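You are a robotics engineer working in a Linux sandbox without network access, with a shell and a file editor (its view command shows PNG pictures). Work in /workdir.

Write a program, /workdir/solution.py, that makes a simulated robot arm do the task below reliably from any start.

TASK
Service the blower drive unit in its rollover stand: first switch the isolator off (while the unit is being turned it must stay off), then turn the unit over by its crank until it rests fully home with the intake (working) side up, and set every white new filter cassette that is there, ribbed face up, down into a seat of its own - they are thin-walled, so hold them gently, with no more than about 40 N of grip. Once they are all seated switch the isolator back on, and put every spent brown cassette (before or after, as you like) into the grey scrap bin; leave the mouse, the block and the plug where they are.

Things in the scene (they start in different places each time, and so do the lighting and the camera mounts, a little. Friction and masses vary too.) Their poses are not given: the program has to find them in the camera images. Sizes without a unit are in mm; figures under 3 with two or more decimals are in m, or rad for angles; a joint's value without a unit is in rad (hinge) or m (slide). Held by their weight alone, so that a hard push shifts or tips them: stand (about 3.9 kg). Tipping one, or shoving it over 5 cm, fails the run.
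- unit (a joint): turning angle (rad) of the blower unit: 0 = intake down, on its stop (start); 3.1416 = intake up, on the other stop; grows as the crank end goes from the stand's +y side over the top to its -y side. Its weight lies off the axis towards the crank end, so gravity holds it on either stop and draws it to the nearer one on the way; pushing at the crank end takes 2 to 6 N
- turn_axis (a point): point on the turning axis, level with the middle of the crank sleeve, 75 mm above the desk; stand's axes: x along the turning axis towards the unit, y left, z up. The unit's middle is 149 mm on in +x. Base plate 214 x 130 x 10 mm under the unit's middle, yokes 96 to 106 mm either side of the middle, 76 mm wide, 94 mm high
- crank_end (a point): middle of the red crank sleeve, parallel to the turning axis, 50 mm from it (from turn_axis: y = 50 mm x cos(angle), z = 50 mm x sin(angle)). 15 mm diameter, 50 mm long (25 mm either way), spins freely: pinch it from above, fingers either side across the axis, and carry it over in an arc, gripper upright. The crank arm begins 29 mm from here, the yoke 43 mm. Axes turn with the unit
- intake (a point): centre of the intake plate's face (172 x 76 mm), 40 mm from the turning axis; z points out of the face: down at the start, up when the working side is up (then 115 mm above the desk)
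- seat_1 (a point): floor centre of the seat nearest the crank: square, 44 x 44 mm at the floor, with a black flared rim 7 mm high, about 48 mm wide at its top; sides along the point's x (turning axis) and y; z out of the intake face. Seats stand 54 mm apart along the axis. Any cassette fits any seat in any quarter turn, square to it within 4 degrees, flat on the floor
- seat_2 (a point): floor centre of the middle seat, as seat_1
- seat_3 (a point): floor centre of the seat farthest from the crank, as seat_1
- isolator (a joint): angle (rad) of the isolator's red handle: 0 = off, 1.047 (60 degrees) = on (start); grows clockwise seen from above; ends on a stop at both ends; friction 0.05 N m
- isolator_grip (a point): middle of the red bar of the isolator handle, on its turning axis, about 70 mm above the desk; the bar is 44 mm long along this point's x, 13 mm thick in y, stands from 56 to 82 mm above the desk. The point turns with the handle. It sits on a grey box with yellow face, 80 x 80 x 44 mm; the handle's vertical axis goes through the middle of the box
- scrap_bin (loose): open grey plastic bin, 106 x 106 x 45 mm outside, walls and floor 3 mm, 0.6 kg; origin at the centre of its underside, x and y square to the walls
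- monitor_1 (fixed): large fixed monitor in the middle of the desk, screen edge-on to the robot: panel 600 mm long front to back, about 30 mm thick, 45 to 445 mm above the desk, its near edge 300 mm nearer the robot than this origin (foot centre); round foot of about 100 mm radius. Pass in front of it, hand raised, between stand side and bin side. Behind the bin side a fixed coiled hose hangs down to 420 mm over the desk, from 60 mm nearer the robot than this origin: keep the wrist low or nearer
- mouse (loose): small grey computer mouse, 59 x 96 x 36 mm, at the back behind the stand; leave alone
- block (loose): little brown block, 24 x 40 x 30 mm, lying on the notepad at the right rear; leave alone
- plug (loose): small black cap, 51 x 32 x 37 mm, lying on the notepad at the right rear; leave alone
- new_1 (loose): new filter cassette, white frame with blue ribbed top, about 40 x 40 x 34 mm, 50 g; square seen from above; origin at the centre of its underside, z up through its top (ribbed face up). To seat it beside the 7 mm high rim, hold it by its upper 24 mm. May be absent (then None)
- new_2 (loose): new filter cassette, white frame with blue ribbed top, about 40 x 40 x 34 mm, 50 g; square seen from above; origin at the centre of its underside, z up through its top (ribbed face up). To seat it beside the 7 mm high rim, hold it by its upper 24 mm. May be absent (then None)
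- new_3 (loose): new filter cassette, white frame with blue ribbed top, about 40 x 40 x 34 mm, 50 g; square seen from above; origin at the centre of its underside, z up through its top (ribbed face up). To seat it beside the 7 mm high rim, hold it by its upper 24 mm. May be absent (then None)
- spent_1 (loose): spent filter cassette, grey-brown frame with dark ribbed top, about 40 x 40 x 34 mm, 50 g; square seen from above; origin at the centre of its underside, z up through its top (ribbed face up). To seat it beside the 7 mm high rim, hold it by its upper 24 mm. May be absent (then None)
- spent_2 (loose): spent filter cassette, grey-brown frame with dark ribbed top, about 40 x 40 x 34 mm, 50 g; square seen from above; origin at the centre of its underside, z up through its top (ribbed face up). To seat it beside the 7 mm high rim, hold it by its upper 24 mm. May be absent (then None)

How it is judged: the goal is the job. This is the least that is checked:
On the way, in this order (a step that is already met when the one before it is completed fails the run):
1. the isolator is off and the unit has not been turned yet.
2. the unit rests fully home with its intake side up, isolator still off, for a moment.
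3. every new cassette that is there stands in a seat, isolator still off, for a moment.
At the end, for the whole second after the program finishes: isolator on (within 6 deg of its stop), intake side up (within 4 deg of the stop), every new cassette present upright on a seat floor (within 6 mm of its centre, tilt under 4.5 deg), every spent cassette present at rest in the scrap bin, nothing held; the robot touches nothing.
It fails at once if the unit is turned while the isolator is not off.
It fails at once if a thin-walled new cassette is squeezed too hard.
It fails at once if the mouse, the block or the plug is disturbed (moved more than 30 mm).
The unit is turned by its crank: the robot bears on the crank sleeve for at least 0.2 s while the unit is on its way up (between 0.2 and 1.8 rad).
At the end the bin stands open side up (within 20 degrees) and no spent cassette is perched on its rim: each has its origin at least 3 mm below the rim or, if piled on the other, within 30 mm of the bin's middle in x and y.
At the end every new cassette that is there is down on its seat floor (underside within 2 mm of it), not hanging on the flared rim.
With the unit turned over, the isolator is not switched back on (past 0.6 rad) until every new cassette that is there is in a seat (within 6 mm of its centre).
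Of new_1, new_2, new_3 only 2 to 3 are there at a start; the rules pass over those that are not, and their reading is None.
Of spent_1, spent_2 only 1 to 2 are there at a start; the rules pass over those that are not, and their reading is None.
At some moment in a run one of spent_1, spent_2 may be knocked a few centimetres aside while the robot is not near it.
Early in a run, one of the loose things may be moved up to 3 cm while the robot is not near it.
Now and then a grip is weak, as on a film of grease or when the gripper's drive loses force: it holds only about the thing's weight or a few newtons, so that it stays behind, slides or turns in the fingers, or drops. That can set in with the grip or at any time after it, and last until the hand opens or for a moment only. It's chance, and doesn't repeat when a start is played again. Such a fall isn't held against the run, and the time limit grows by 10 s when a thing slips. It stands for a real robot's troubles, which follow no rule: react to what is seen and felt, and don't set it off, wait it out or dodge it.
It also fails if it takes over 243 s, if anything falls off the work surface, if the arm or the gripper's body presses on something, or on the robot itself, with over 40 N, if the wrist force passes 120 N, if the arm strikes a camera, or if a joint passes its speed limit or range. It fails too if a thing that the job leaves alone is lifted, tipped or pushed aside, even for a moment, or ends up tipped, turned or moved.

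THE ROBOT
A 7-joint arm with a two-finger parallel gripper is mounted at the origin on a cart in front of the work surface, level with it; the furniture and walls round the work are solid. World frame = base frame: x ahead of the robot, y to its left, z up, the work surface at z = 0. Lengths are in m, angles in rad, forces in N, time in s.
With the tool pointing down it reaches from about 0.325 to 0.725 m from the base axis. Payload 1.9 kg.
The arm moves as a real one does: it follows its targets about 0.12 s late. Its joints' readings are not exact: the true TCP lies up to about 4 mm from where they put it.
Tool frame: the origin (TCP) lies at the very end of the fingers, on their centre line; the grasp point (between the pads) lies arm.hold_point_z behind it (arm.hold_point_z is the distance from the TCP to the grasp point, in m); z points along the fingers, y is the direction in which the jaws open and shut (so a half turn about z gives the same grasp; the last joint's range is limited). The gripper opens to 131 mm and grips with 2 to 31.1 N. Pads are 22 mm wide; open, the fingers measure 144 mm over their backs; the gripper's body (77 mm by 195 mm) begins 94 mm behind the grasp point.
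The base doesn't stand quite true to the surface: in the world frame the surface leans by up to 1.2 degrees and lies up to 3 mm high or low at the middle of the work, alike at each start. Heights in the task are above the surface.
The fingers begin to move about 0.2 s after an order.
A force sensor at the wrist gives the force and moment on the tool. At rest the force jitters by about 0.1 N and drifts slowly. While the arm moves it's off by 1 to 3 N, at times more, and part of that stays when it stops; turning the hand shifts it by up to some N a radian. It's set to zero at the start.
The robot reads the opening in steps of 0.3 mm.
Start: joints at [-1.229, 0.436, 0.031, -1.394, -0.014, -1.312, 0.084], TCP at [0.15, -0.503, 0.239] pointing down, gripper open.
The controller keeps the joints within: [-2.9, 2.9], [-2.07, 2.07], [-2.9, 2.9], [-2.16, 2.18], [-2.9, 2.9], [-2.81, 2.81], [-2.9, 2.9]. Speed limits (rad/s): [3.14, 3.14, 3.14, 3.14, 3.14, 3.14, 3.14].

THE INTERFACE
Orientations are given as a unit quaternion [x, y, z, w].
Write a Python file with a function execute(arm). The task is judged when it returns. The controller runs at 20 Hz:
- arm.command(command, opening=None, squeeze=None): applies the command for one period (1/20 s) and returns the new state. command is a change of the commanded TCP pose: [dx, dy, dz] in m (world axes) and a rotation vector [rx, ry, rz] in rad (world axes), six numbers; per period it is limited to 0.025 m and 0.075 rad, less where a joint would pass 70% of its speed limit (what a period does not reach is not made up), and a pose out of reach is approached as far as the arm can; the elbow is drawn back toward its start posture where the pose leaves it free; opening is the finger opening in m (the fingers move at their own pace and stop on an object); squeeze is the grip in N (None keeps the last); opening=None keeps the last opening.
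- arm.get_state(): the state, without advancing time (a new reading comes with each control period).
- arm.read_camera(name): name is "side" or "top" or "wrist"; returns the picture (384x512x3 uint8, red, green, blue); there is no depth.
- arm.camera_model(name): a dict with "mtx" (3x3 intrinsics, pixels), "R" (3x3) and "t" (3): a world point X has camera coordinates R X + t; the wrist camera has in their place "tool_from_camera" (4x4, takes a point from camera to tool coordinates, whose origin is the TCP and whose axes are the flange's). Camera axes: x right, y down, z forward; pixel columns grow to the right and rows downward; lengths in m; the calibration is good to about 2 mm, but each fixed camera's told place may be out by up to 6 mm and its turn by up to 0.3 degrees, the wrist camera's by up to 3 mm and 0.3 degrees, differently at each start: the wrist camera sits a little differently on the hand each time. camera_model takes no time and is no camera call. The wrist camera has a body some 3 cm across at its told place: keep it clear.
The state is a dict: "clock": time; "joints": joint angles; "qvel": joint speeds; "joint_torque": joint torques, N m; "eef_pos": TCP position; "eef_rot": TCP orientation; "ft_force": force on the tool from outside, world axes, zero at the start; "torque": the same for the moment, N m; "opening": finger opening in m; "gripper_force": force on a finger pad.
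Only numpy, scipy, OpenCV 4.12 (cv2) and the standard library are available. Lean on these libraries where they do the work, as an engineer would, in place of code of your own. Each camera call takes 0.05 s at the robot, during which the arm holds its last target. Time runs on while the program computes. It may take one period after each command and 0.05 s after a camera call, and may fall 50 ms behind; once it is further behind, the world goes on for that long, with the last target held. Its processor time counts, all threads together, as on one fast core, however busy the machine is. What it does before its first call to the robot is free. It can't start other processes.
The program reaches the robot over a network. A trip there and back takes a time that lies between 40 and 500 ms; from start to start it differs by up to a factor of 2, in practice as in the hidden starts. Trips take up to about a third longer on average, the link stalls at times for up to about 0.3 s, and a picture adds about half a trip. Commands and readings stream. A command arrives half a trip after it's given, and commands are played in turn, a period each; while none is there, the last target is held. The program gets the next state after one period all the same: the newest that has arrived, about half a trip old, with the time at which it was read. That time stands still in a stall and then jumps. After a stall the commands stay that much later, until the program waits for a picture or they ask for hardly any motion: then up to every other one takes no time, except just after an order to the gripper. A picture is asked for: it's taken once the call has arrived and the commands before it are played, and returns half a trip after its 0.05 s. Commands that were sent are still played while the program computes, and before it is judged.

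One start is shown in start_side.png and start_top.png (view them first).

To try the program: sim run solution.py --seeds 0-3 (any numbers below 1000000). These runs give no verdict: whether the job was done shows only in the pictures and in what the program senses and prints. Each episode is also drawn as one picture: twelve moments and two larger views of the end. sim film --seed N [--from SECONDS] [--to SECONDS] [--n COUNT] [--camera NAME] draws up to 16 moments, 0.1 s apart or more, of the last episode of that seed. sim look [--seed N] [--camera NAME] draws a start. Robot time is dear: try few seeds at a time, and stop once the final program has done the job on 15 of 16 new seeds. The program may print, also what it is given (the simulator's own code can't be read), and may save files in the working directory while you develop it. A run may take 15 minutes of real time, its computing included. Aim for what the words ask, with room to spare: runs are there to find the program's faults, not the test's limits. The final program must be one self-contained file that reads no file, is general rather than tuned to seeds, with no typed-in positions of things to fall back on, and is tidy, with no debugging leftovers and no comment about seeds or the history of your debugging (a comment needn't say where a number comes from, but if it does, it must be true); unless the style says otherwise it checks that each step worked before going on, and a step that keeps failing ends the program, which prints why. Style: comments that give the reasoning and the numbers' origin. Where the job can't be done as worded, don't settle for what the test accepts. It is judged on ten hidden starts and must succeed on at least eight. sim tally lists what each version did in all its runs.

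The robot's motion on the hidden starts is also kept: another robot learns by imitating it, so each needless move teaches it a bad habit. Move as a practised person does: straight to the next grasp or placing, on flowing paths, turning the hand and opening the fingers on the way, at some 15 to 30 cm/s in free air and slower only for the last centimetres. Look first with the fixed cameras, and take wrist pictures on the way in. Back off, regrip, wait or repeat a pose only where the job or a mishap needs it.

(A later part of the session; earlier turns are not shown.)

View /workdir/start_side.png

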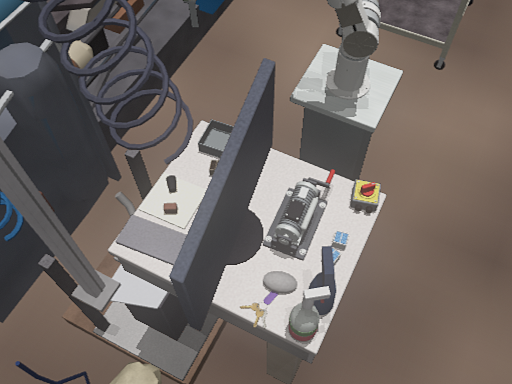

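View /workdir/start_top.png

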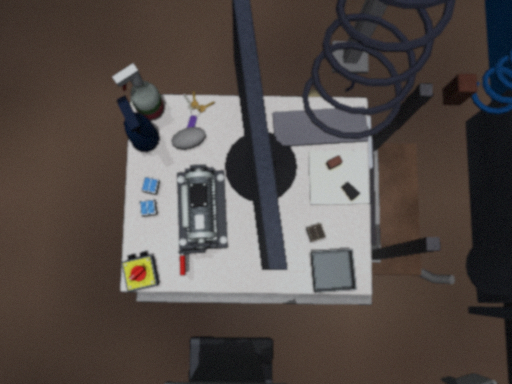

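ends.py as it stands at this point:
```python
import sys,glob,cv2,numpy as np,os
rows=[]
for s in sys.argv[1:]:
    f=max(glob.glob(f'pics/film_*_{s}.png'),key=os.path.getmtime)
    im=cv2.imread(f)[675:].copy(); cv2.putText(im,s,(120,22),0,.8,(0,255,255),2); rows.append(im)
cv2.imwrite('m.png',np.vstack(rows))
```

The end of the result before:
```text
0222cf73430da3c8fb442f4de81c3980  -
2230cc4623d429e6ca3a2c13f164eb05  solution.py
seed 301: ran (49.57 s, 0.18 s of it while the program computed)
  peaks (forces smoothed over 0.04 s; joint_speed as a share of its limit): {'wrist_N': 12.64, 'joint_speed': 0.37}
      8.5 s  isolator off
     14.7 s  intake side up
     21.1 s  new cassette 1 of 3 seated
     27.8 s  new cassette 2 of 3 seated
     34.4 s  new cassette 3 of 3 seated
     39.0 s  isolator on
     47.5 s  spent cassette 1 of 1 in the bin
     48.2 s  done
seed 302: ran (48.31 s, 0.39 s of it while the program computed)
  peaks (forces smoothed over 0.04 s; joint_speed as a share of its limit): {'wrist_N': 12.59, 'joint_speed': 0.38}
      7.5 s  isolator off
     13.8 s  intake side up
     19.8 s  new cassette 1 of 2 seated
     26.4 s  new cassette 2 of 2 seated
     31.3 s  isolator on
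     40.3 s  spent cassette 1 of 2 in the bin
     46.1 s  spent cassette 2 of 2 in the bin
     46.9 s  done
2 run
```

```bash
cd /workdir && sim run solution.py --seeds 400-403 | grep -v -E "printed|drawn"; python3 ends.py 400 401 402 403
```

View /workdir/m.png

```text
seed 400: ran (52.79 s, 0.25 s of it while the program computed)
  peaks (forces smoothed over 0.04 s; joint_speed as a share of its limit): {'wrist_N': 9.28, 'joint_speed': 0.38}
      7.5 s  isolator off
     13.8 s  intake side up
     20.2 s  new cassette 1 of 3 seated
     26.5 s  new cassette 2 of 3 seated
     33.2 s  new cassette 3 of 3 seated
     37.5 s  isolator on
     45.7 s  spent cassette 1 of 2 in the bin
     50.7 s  spent cassette 2 of 2 in the bin
     51.4 s  done
seed 401: ran (49.35 s, 0.21 s of it while the program computed)
  peaks (forces smoothed over 0.04 s; joint_speed as a share of its limit): {'wrist_N': 13.08, 'joint_speed': 0.38}
      7.7 s  isolator off
     14.2 s  intake side up
     20.7 s  new cassette 1 of 3 seated
     27.1 s  new cassette 2 of 3 seated
     33.8 s  new cassette 3 of 3 seated
     38.4 s  isolator on
     47.1 s  spent cassette 1 of 1 in the bin
     47.9 s  done
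seed 402: ran (54.01 s, 0.23 s of it while the program computed)
  peaks (forces smoothed over 0.04 s; joint_speed as a share of its limit): {'wrist_N': 12.03, 'joint_speed': 0.38}
      7.6 s  isolator off
     13.9 s  intake side up
     20.2 s  new cassette 1 of 3 seated
     26.7 s  new cassette 2 of 3 seated
     33.8 s  new cassette 3 of 3 seated
     38.2 s  isolator on
     46.2 s  spent cassette 1 of 2 in the bin
     51.8 s  spent cassette 2 of 2 in the bin
     52.5 s  done
seed 403: ran (47.19 s, 0.44 s of it while the program computed)
  peaks (forces smoothed over 0.04 s; joint_speed as a share of its limit): {'wrist_N': 11.19, 'joint_speed': 0.38}
      7.5 s  isolator off
     13.7 s  intake side up
     19.9 s  new cassette 1 of 2 seated
     26.4 s  new cassette 2 of 2 seated
     31.5 s  isolator on
     39.6 s  spent cassette 1 of 2 in the bin
     44.9 s  spent cassette 2 of 2 in the bin
     45.7 s  done
4 run
```

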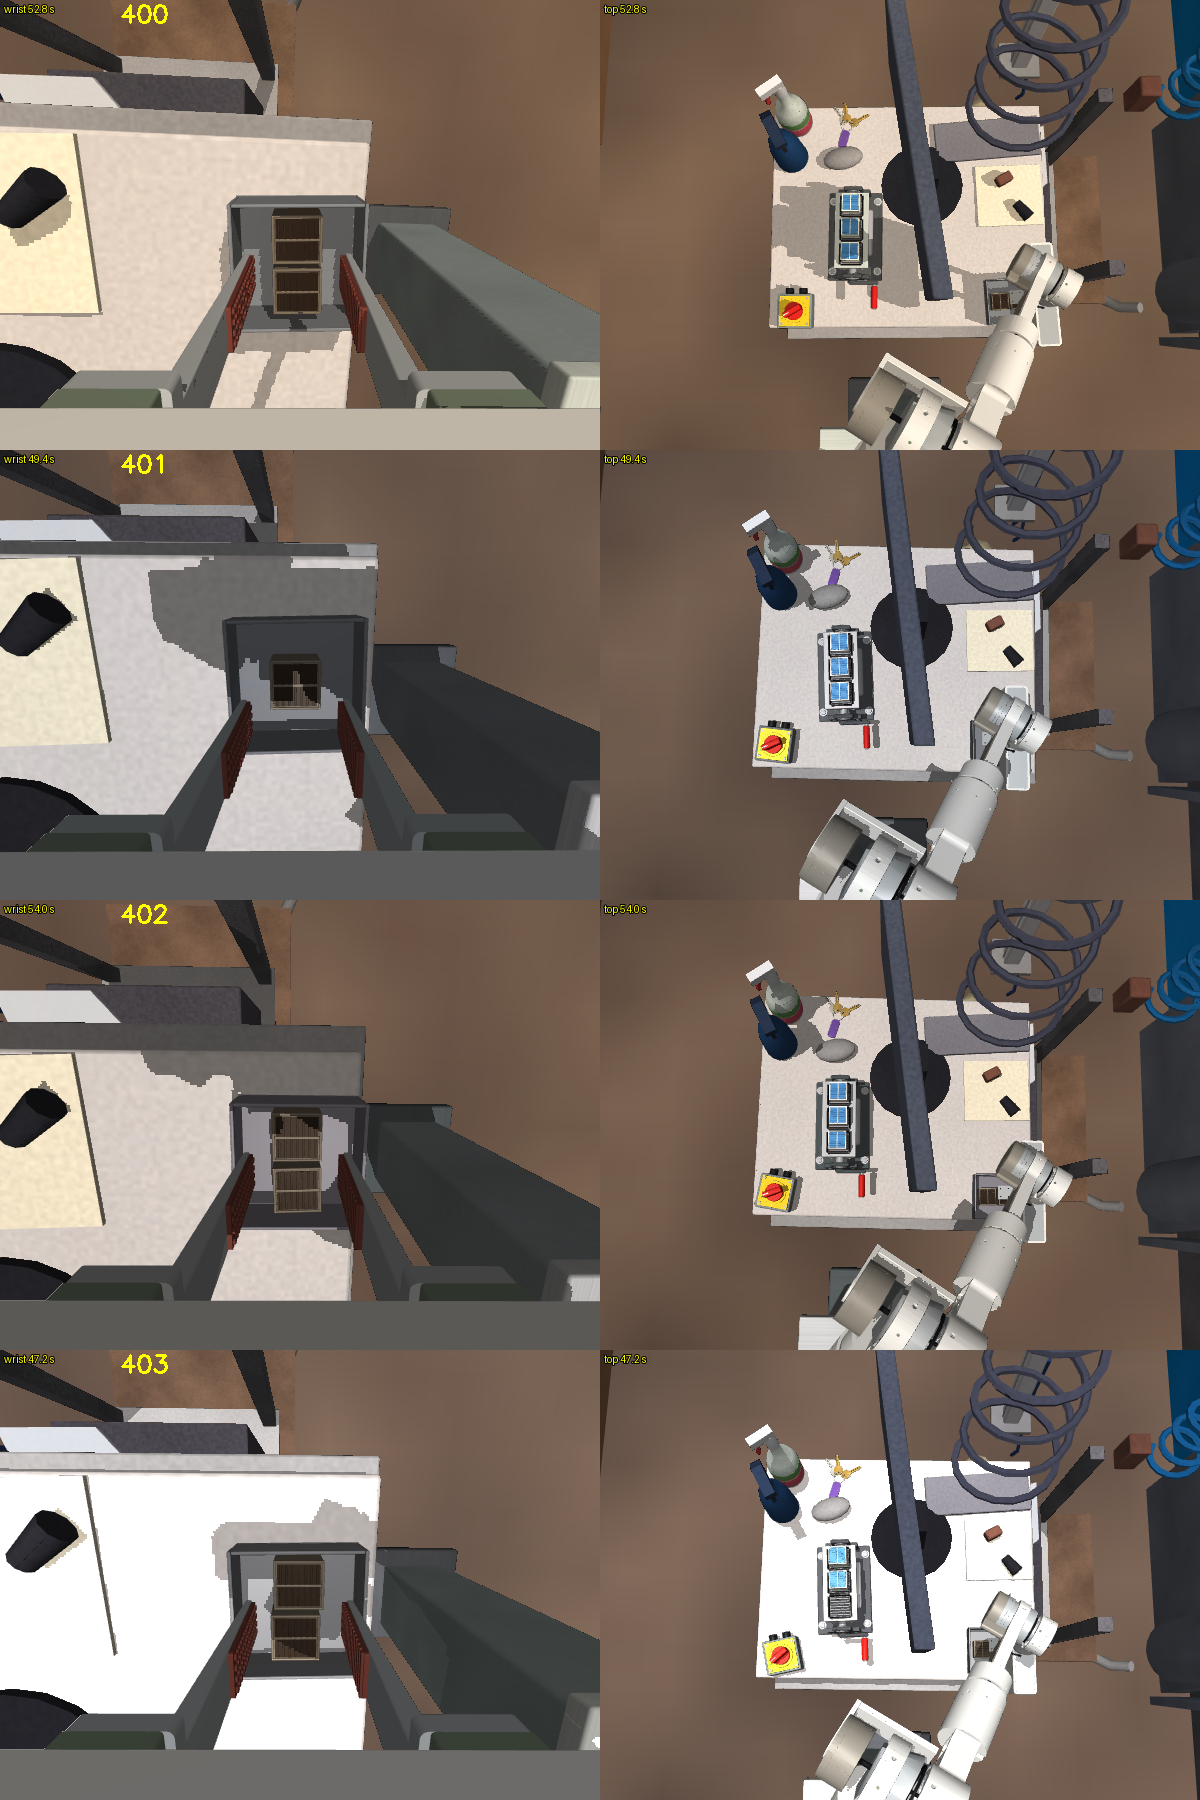

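```bash
cd /workdir && sim run solution.py --seeds 404-407 | grep -v -E "printed|drawn"; python3 ends.py 404 405 406 407
```

View /workdir/m.png

```text
seed 404: ran (42.24 s, 0.25 s of it while the program computed)
  peaks (forces smoothed over 0.04 s; joint_speed as a share of its limit): {'wrist_N': 9.86, 'joint_speed': 0.38}
      7.4 s  isolator off
     13.9 s  intake side up
     19.9 s  new cassette 1 of 2 seated
     26.5 s  new cassette 2 of 2 seated
     30.9 s  isolator on
     40.1 s  spent cassette 1 of 1 in the bin
     40.9 s  done
seed 405: ran (55.77 s, 0.36 s of it while the program computed)
  peaks (forces smoothed over 0.04 s; joint_speed as a share of its limit): {'wrist_N': 11.43, 'joint_speed': 0.38}
      8.5 s  isolator off
     15.1 s  intake side up
     21.2 s  new cassette 1 of 3 seated
     28.0 s  new cassette 2 of 3 seated
     35.1 s  new cassette 3 of 3 seated
     39.7 s  isolator on
     48.5 s  spent cassette 1 of 2 in the bin
     53.6 s  spent cassette 2 of 2 in the bin
     54.4 s  done
seed 406: ran (42.27 s, 0.27 s of it while the program computed)
  peaks (forces smoothed over 0.04 s; joint_speed as a share of its limit): {'wrist_N': 8.87, 'joint_speed': 0.38}
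      7.8 s  isolator off
     14.1 s  intake side up
     20.4 s  new cassette 1 of 2 seated
     26.9 s  new cassette 2 of 2 seated
     31.6 s  isolator on
     40.1 s  spent cassette 1 of 1 in the bin
     40.9 s  done
seed 407: ran (47.25 s, 0.19 s of it while the program computed)
  peaks (forces smoothed over 0.04 s; joint_speed as a share of its limit): {'wrist_N': 9.84, 'joint_speed': 0.38}
      7.6 s  isolator off
     14.5 s  intake side up
     21.0 s  new cassette 1 of 2 seated
     27.5 s  new cassette 2 of 2 seated
     32.0 s  isolator on
     40.4 s  spent cassette 1 of 2 in the bin
     45.1 s  spent cassette 2 of 2 in the bin
     45.9 s  done
4 run
```

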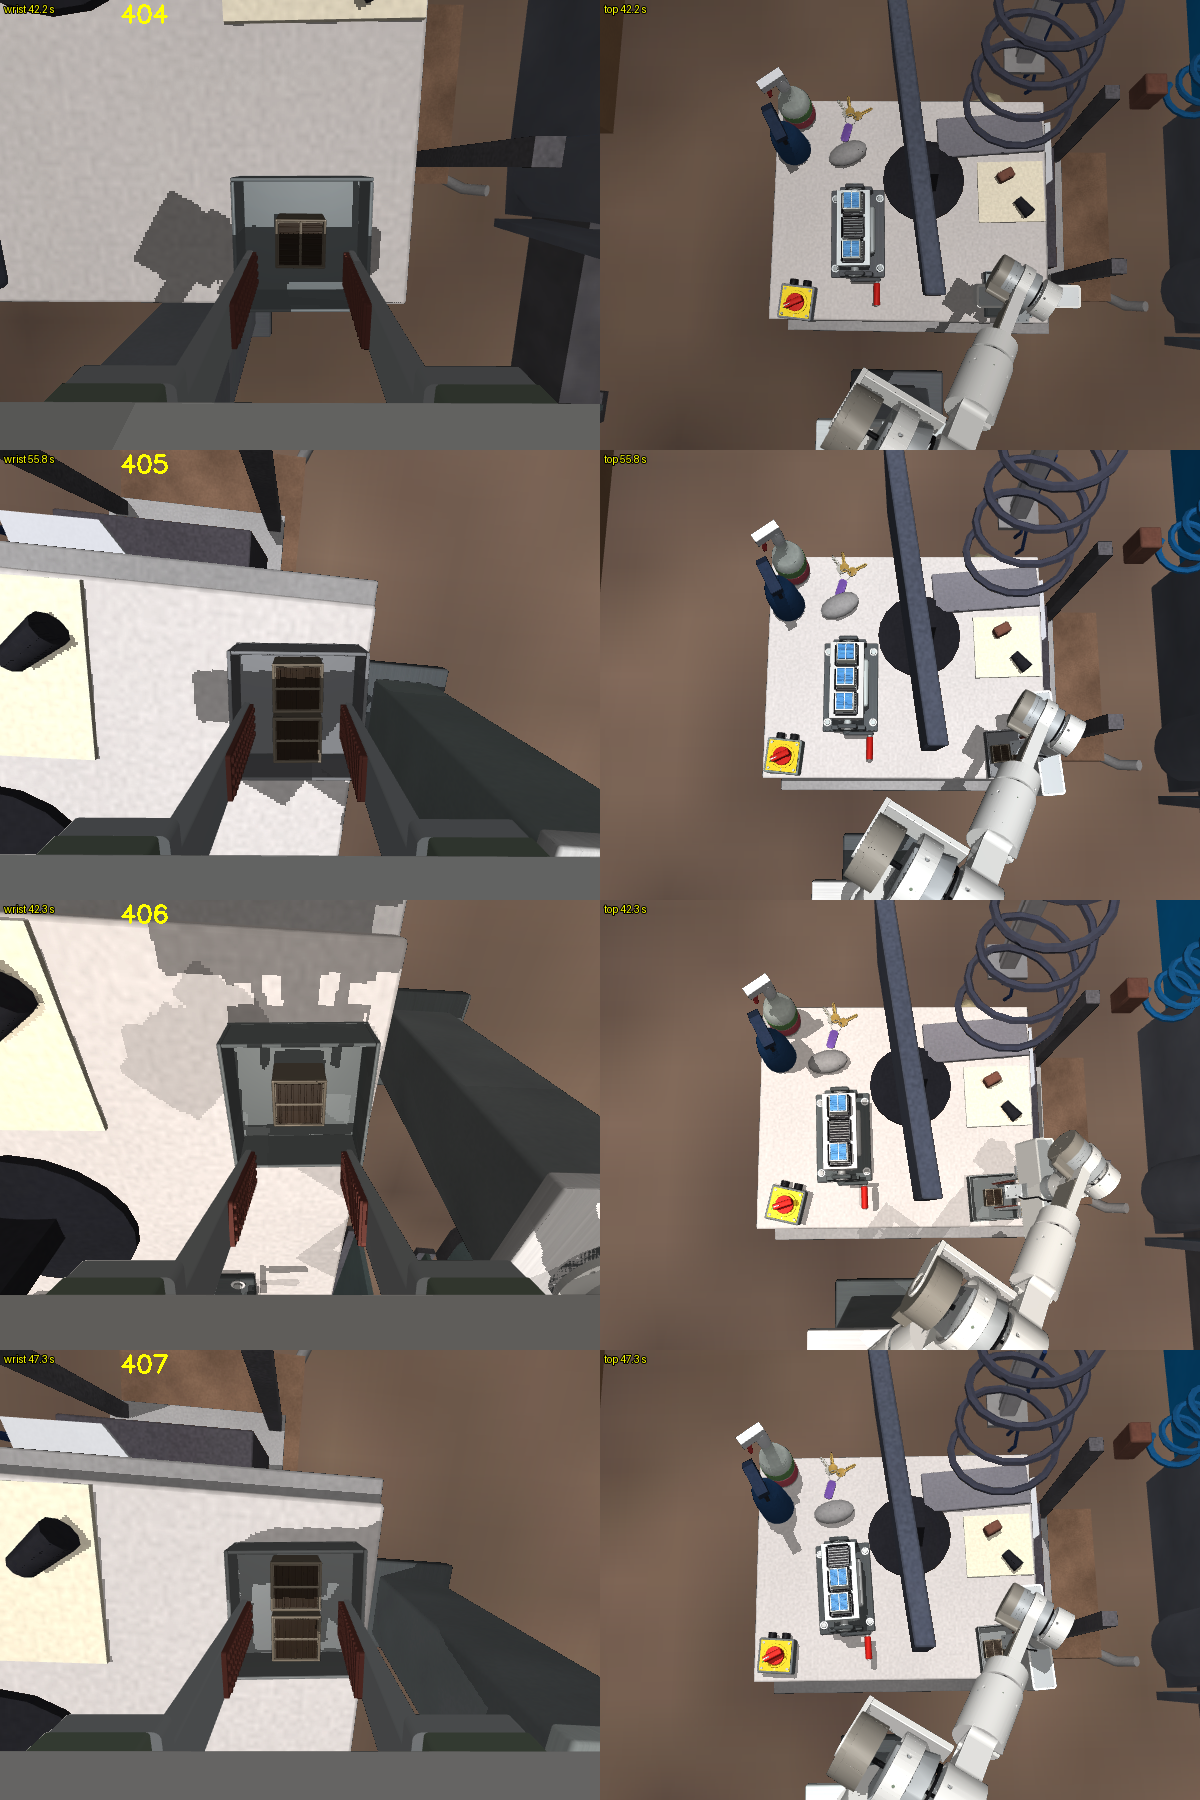

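```bash
cd /workdir && sim run solution.py --seeds 408-411 | grep -v -E "printed|drawn"; python3 ends.py 408 409 410 411
```

View /workdir/m.png

```text
seed 408: ran (49.6 s, 0.23 s of it while the program computed)
  peaks (forces smoothed over 0.04 s; joint_speed as a share of its limit): {'wrist_N': 13.36, 'joint_speed': 0.38}
      7.3 s  isolator off
     13.8 s  intake side up
     19.7 s  new cassette 1 of 2 seated
     26.2 s  new cassette 2 of 2 seated
     31.2 s  isolator on
     39.8 s  spent cassette 1 of 2 in the bin
     47.4 s  spent cassette 2 of 2 in the bin
     48.1 s  done
seed 409: ran (42.9 s, 0.17 s of it while the program computed)
  peaks (forces smoothed over 0.04 s; joint_speed as a share of its limit): {'wrist_N': 13.51, 'joint_speed': 0.37}
      7.7 s  isolator off
     14.1 s  intake side up
     20.4 s  new cassette 1 of 2 seated
     27.1 s  new cassette 2 of 2 seated
     31.5 s  isolator on
     40.6 s  spent cassette 1 of 1 in the bin
     41.4 s  done
seed 410: ran (42.08 s, 0.38 s of it while the program computed)
  peaks (forces smoothed over 0.04 s; joint_speed as a share of its limit): {'wrist_N': 9.11, 'joint_speed': 0.38}
      7.8 s  isolator off
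     14.3 s  intake side up
     20.3 s  new cassette 1 of 2 seated
     26.8 s  new cassette 2 of 2 seated
     31.1 s  isolator on
     40.0 s  spent cassette 1 of 1 in the bin
     40.7 s  done
seed 411: ran (51.41 s, 0.42 s of it while the program computed)
  peaks (forces smoothed over 0.04 s; joint_speed as a share of its limit): {'wrist_N': 22.93, 'joint_speed': 0.45}
      7.6 s  isolator off
     13.9 s  intake side up
     20.2 s  new cassette 1 of 2 seated
     27.2 s  new cassette 2 of 2 seated
     31.6 s  isolator on
     38.6 s  binning: the cassette slipped out of the fingers
     44.2 s  spent cassette 1 of 2 in the bin
     49.3 s  spent cassette 2 of 2 in the bin
     50.1 s  done
4 run
```

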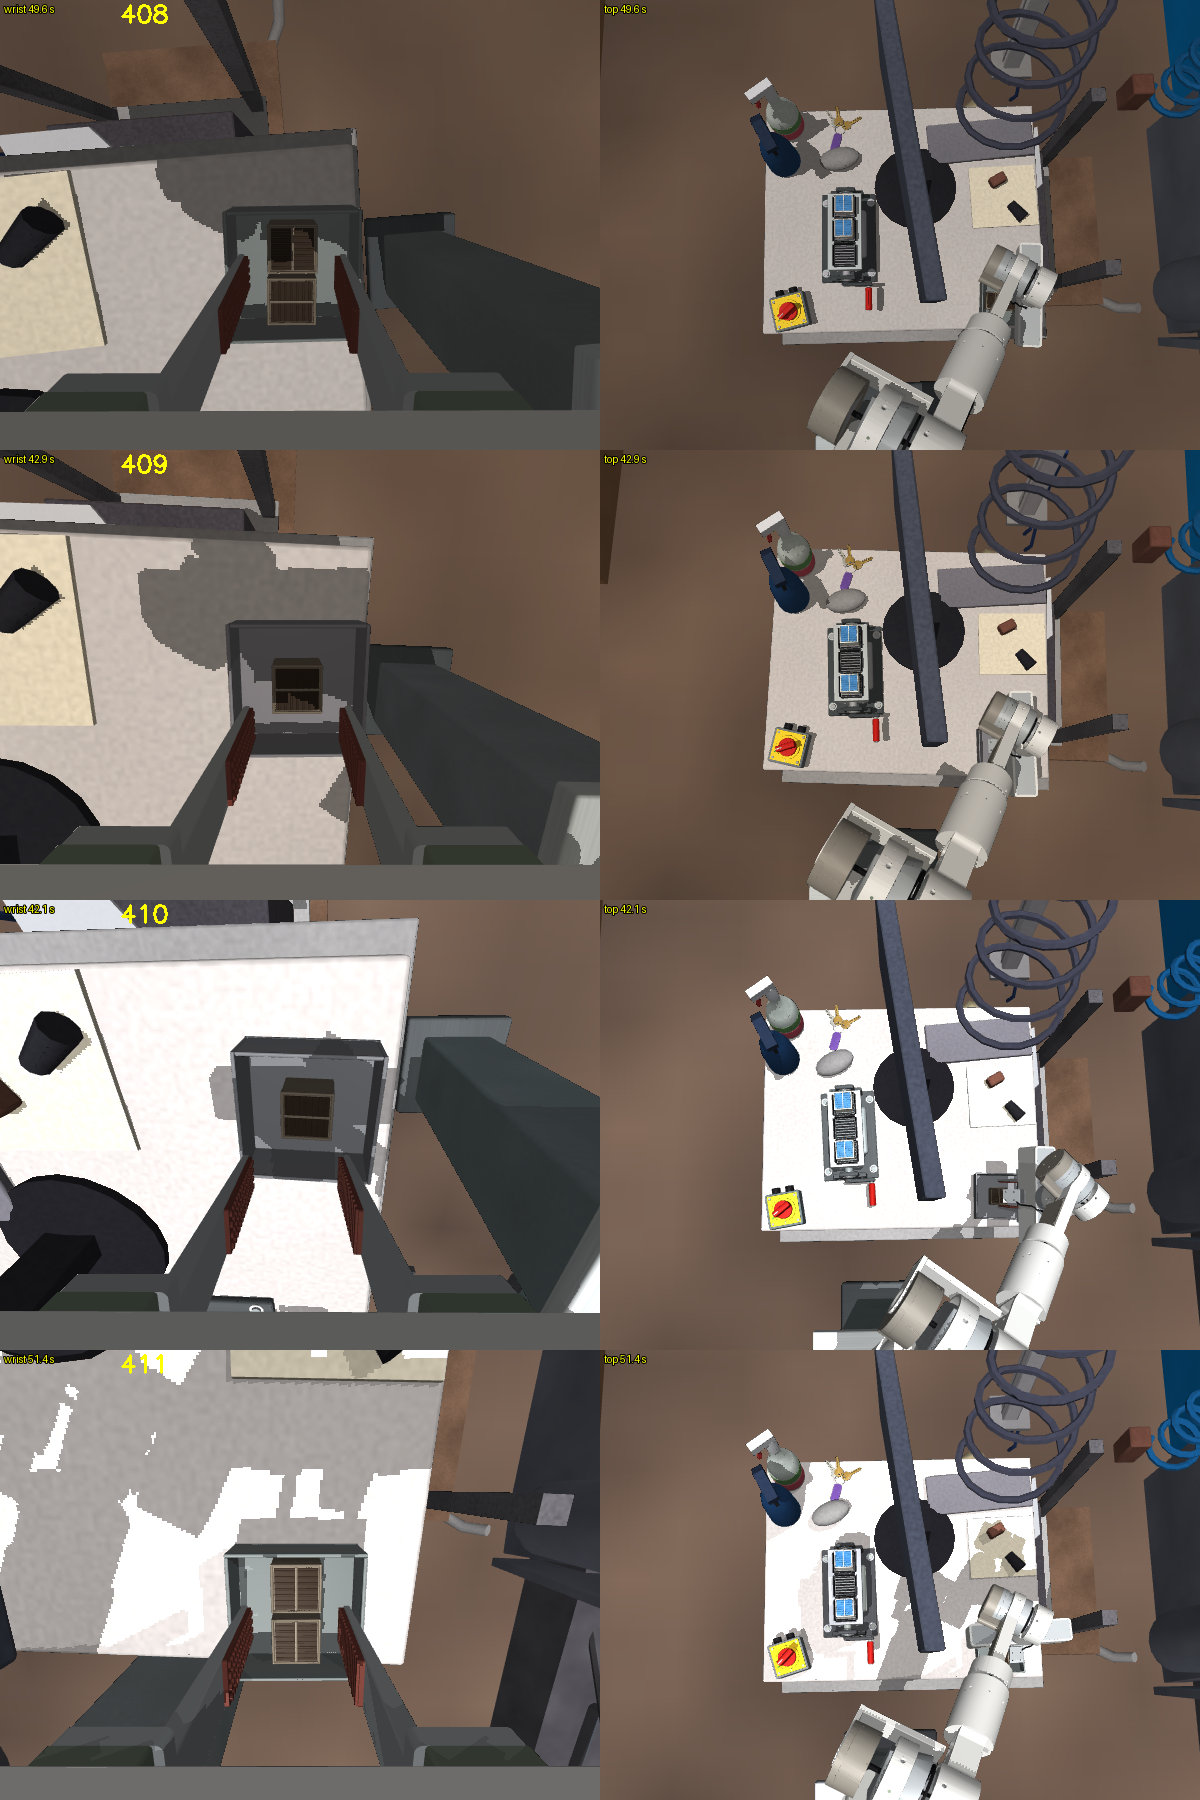

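```bash
cd /workdir && a=$(sim film --seed 411 --from 36.5 --to 50 --n 16 --camera wrist | sed 's/picture: //'); cp $a m2.png; sim run solution.py --seeds 412-415 | grep -v -E "printed|drawn"; python3 ends.py 412 413 414 415
```

View /workdir/m2.png

View /workdir/m.png

```text
seed 412: ran (54.24 s, 0.29 s of it while the program computed)
  peaks (forces smoothed over 0.04 s; joint_speed as a share of its limit): {'wrist_N': 12.17, 'joint_speed': 0.38}
      7.4 s  isolator off
     14.2 s  intake side up
     20.4 s  new cassette 1 of 2 seated
     24.2 s  seating: the cassette slipped out of the fingers
     31.6 s  new cassette 2 of 2 seated
     36.3 s  isolator on
     44.5 s  spent cassette 1 of 2 in the bin
     51.9 s  spent cassette 2 of 2 in the bin
     52.7 s  done
seed 413: ran (41.88 s, 0.15 s of it while the program computed)
  peaks (forces smoothed over 0.04 s; joint_speed as a share of its limit): {'wrist_N': 10.77, 'joint_speed': 0.38}
      7.7 s  isolator off
     14.2 s  intake side up
     20.4 s  new cassette 1 of 2 seated
     26.8 s  new cassette 2 of 2 seated
     31.3 s  isolator on
     39.8 s  spent cassette 1 of 1 in the bin
     40.5 s  done
seed 414: ran (57.71 s, 0.23 s of it while the program computed)
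  peaks (forces smoothed over 0.04 s; joint_speed as a share of its limit): {'wrist_N': 13.42, 'joint_speed': 0.38}
      7.5 s  isolator off
     10.2 s  turning the unit: cannot see the intake side lying face up
     16.8 s  intake side up
     22.9 s  new cassette 1 of 3 seated
     29.9 s  new cassette 2 of 3 seated
     36.2 s  new cassette 3 of 3 seated
     41.4 s  isolator on
     50.0 s  spent cassette 1 of 2 in the bin
     55.4 s  spent cassette 2 of 2 in the bin
     56.2 s  done
seed 415: ran (56.3 s, 0.38 s of it while the program computed)
  peaks (forces smoothed over 0.04 s; joint_speed as a share of its limit): {'wrist_N': 14.15, 'joint_speed': 0.39}
      8.0 s  isolator off
     14.3 s  intake side up
     20.5 s  new cassette 1 of 3 seated
     27.0 s  new cassette 2 of 3 seated
     33.9 s  new cassette 3 of 3 seated
     38.9 s  isolator on
     48.0 s  spent cassette 1 of 2 in the bin
     54.0 s  spent cassette 2 of 2 in the bin
     54.8 s  done
4 run
```

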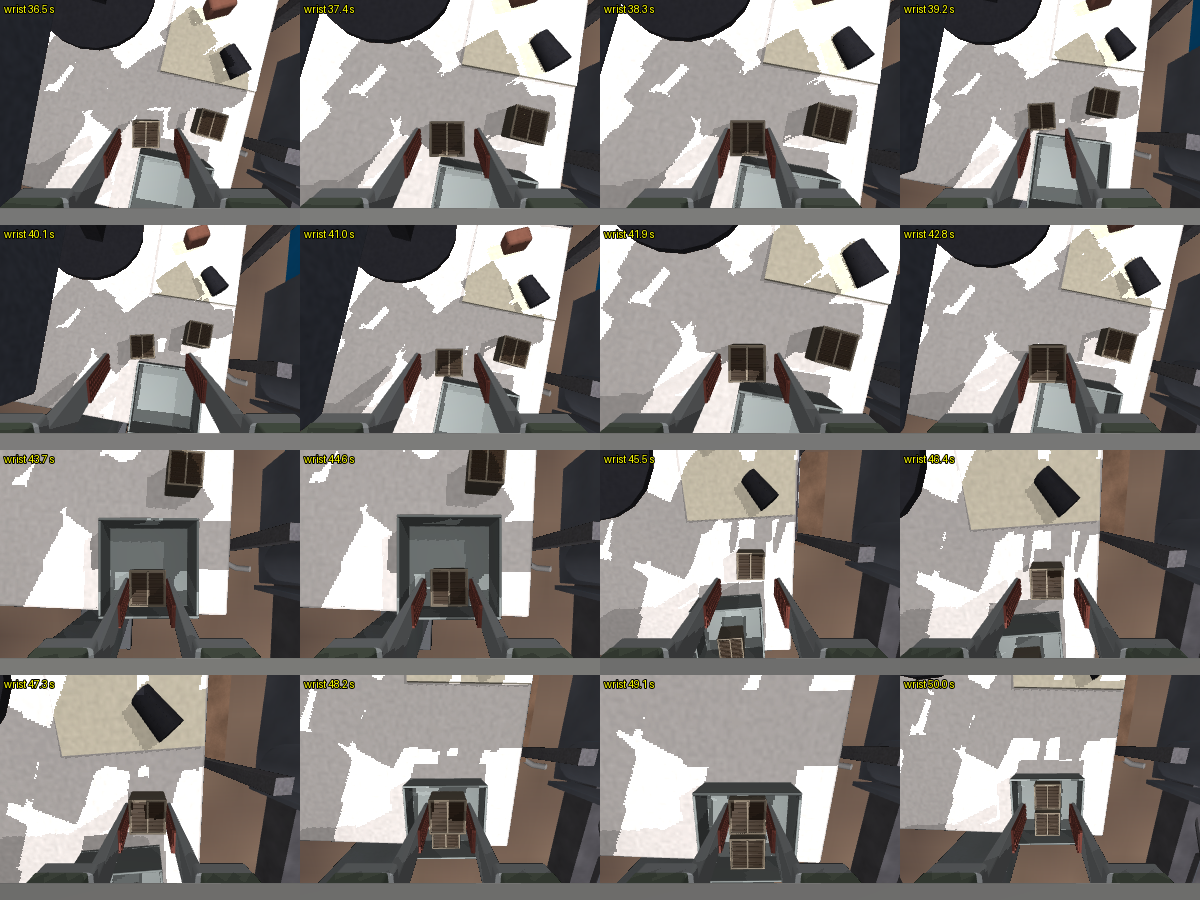

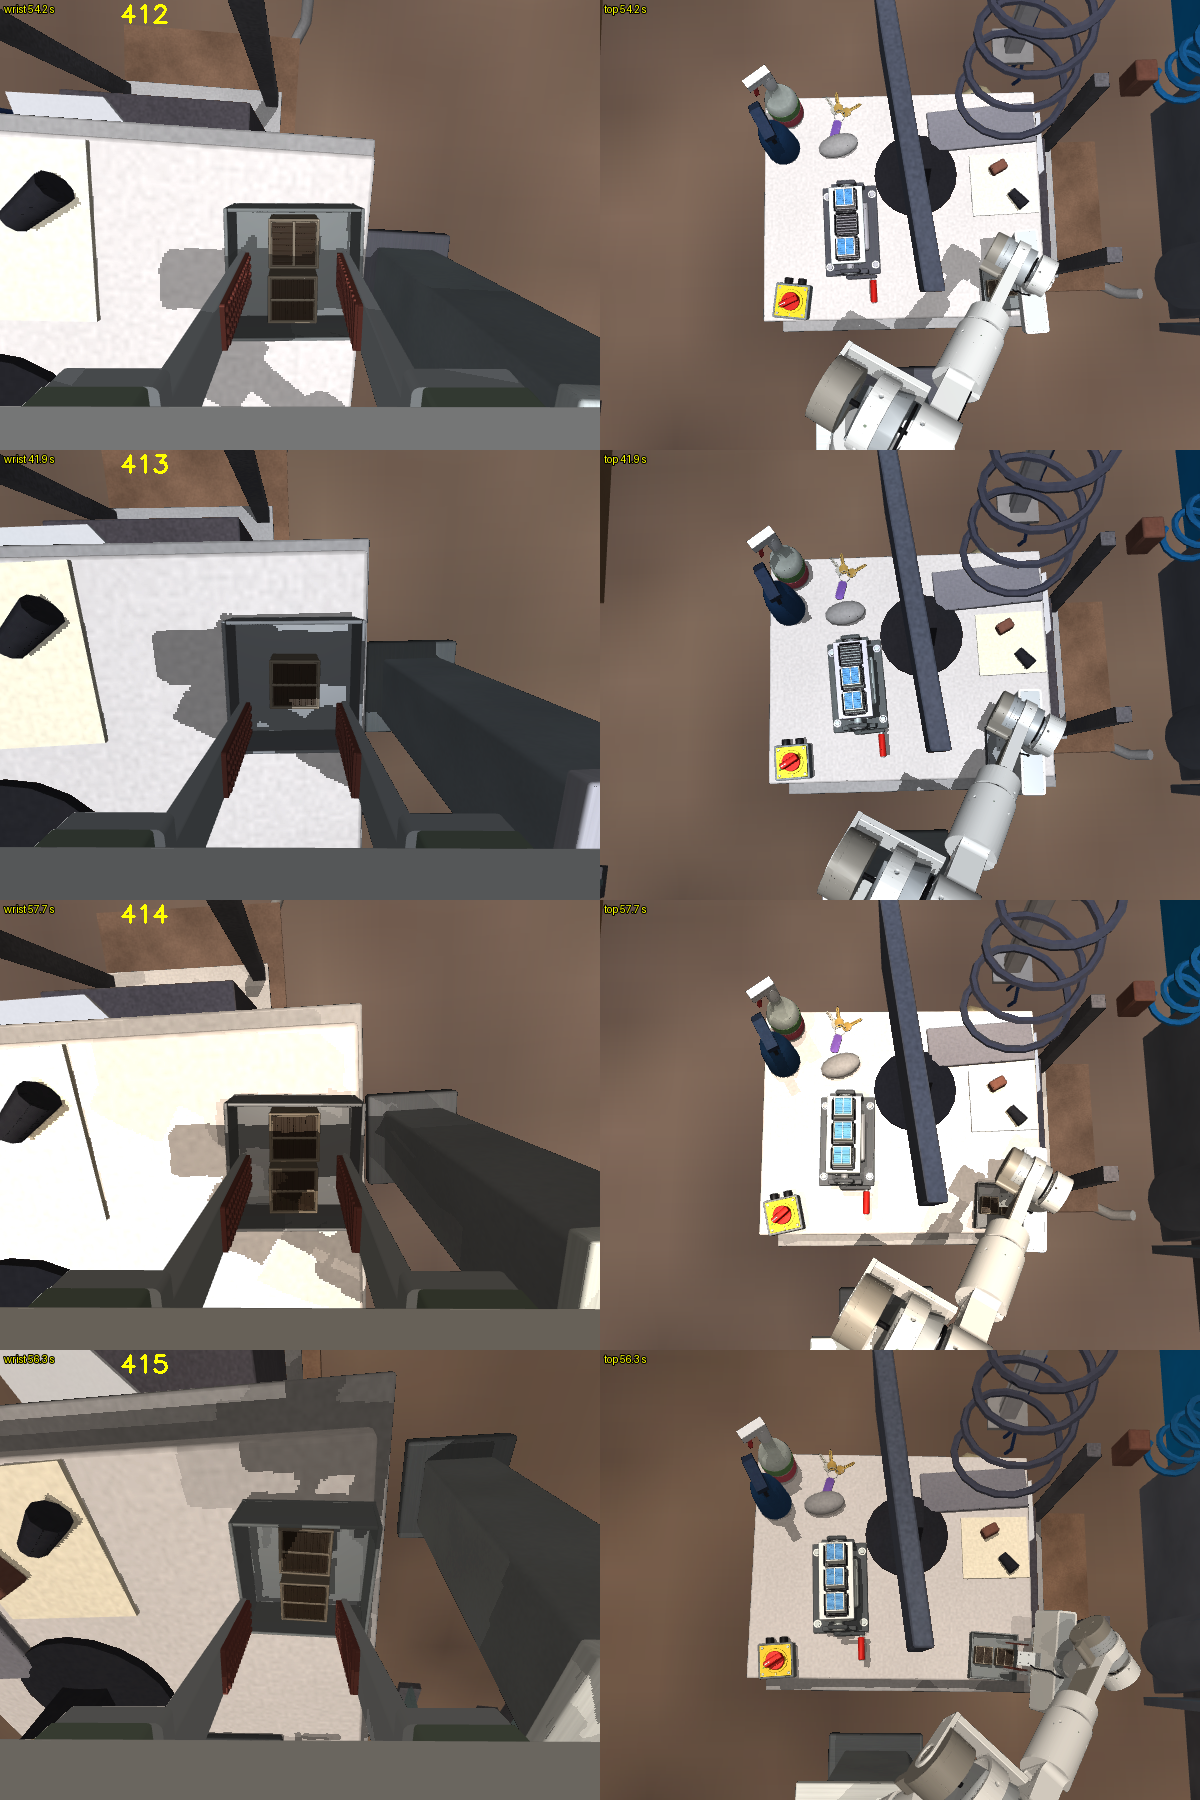

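```bash
cd /workdir && a=$(sim film --seed 414 --from 7.8 --to 12 --n 8 --camera wrist | sed 's/picture: //'); cp $a m2.png
for s in $(seq 400 415); do a=$(sim film --seed $s --n 2 --camera top | sed 's/picture: //'); cp $a /tmp/se_$s.png; done
python3 - <<'EOF'
import cv2,numpy as np
t=[]
for s in range(400,416):
    im=cv2.imread(f'/tmp/se_{s}.png'); h,w=im.shape[:2]; a,b=im[:,:w//2],im[:,w//2:]
    d=cv2.addWeighted(a,.5,b,.5,0); k=h/450
    c=d[int(70*k):int(330*k),int(130*k):int(480*k)]; c=cv2.resize(c,(420,312)); cv2.putText(c,str(s),(3,18),0,.6,(0,0,255),2); t.append(c)
print(h,w); cv2.imwrite('m3.png',np.vstack([np.hstack(t[i:i+4]) for i in range(0,16,4)]))
EOF
sim tally | tail -40; md5sum solution.py; grep -n -i -E "seed|debug|open\(|pickle|TODO" solution.py; wc -l solution.py
```

View /workdir/m2.png

View /workdir/m3.png

```text
450 1200
versions 1-2: 13 runs
version 3, ex2.py: 1 runs, on seeds 0; peak wrist force 10 N, highest fall 0 mm, largest shift of a thing to be left alone 1 mm
version 4, ex3.py: 1 runs, on seeds 1; peak wrist force 12 N, highest fall 0 mm, largest shift of a thing to be left alone 1 mm
version 5, dbg.py: 2 runs, on seeds 0-1; peak wrist force 50 N, highest fall 0 mm, largest shift of a thing to be left alone 1 mm
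version 6, dbg.py: 4 runs, on seeds 0-3; peak wrist force 11 N, highest fall 0 mm, largest shift of a thing to be left alone 1 mm
version 7, dbg.py: 9 runs, on seeds 0-8; peak wrist force 41 N, highest fall 1 mm, largest shift of a thing to be left alone 1 mm
version 8, dbg.py: 1 runs, on seeds 6; peak wrist force 11 N, highest fall 0 mm, largest shift of a thing to be left alone 1 mm
version 9, inj.py: 6 runs, on seeds 9-14; peak wrist force 13 N, highest fall 1 mm, largest shift of a thing to be left alone 1 mm
version 10, inj.py: 6 runs, on seeds 15-20; peak wrist force 26 N, highest fall 976 mm, largest shift of a thing to be left alone 1 mm
version 11, solution.py: 11 runs, on seeds 200-203,205-211; peak wrist force 14 N, highest fall 0 mm, largest shift of a thing to be left alone 1 mm
version 12, solution.py: 4 runs, on seeds 300-303; peak wrist force 13 N, highest fall 0 mm, largest shift of a thing to be left alone 1 mm
version 13, dbg.py: 2 runs, on seeds 301-302; peak wrist force 13 N, highest fall 0 mm, largest shift of a thing to be left alone 1 mm
version 14, solution.py as it stands: 18 runs, on seeds 301-302,400-415; peak wrist force 23 N, highest fall 1 mm, largest shift of a thing to be left alone 1 mm
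2230cc4623d429e6ca3a2c13f164eb05  solution.py
659:    def open(self, opening):
946:                    self.robot.open(max(self.robot.opening + 0.012, BAR_OPENING))
970:        robot.open(BAR_OPENING)
1006:            self.robot.open(BAR_OPENING)
1045:        robot.open(BAR_OPENING)
1196:        robot.open(0.062)
1323:        robot.open(0.050)
1374 solution.py
```

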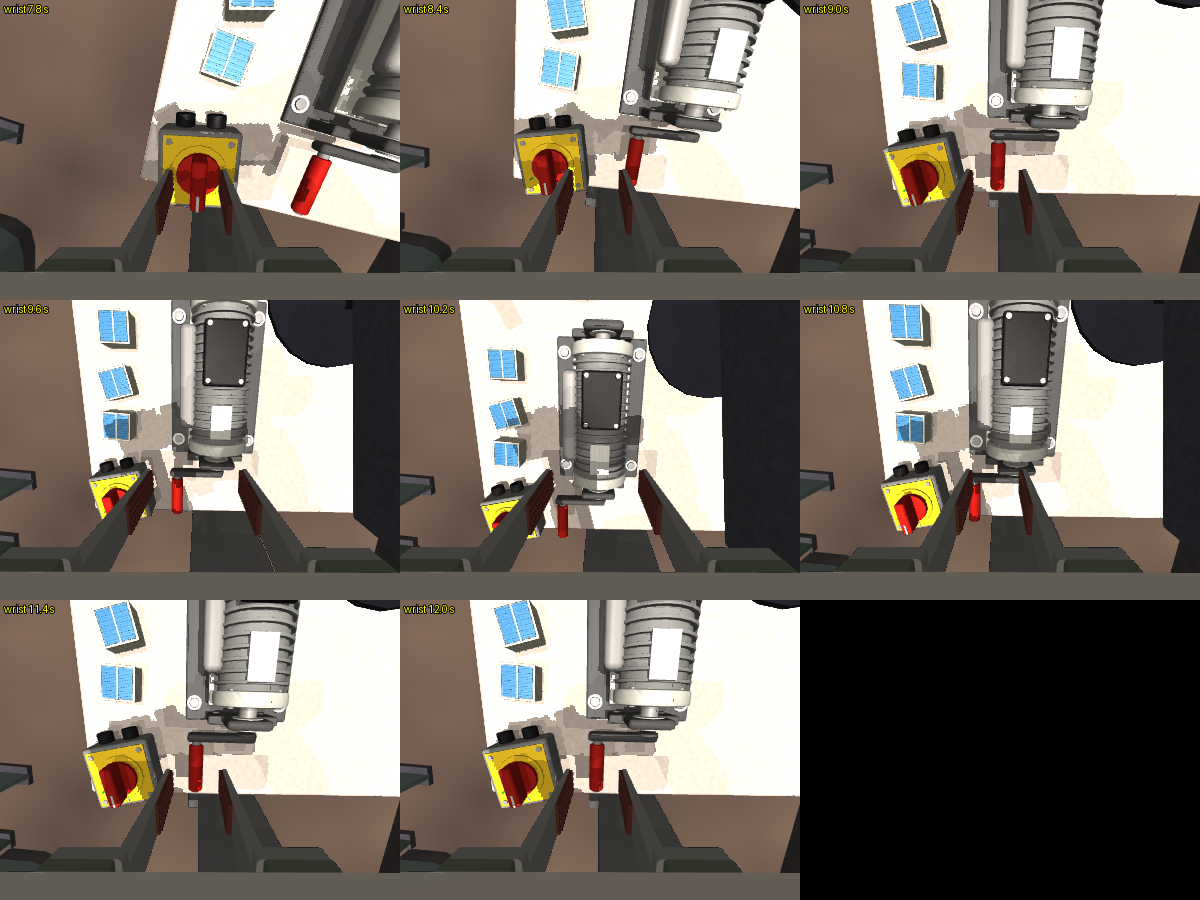

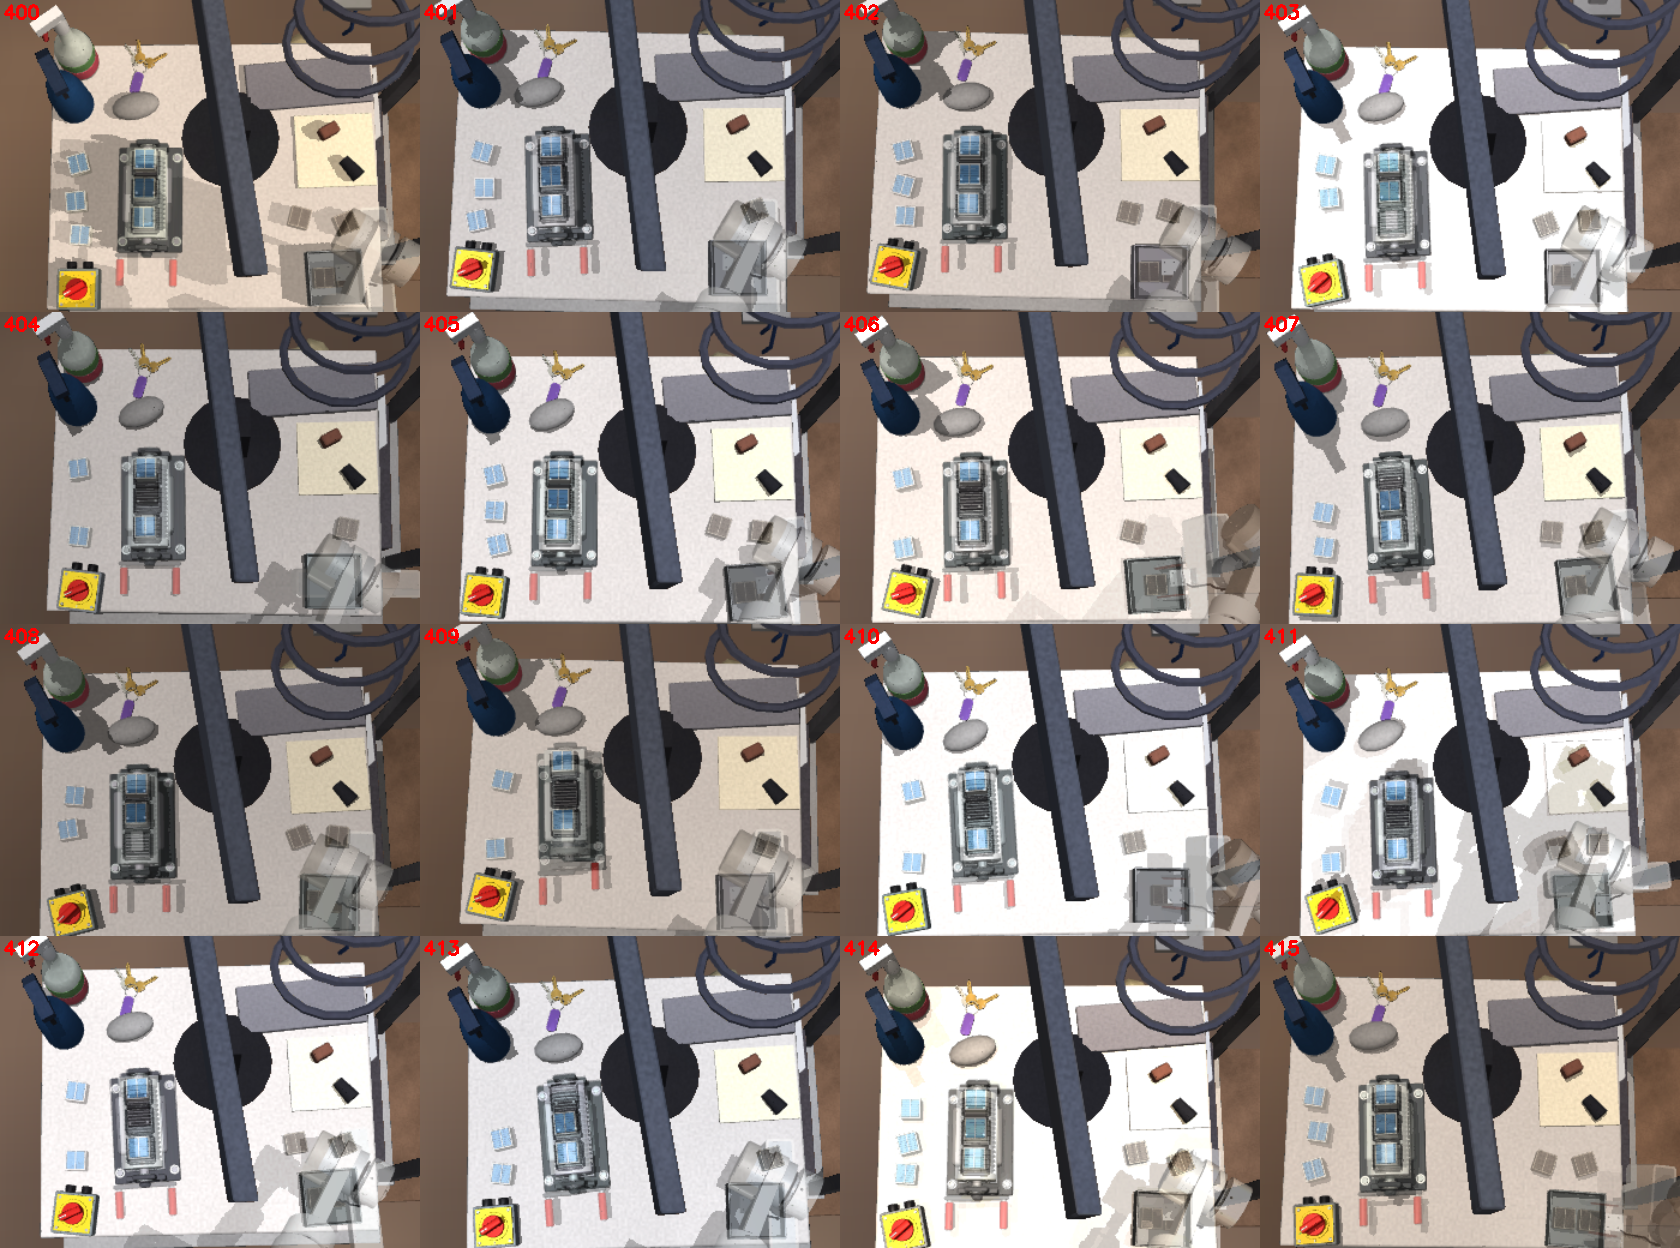

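```bash
cd /workdir && a=$(sim film --seed 409 --from 0 --to 5 --n 6 --camera top | sed 's/picture: //'); cp $a m2.png
```

View /workdir/m2.png

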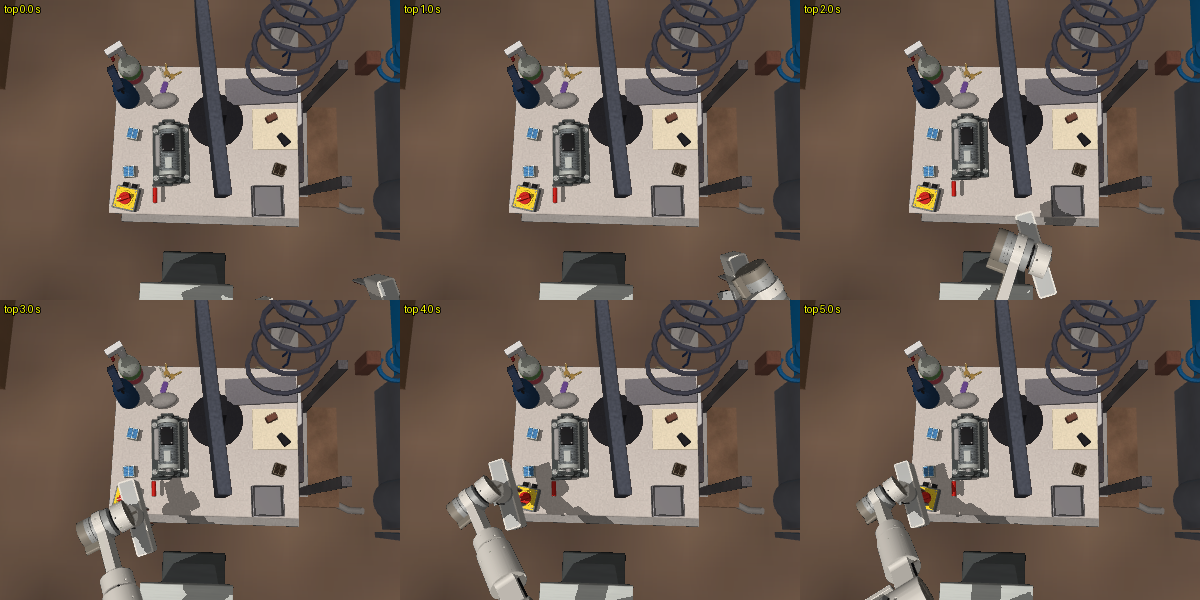

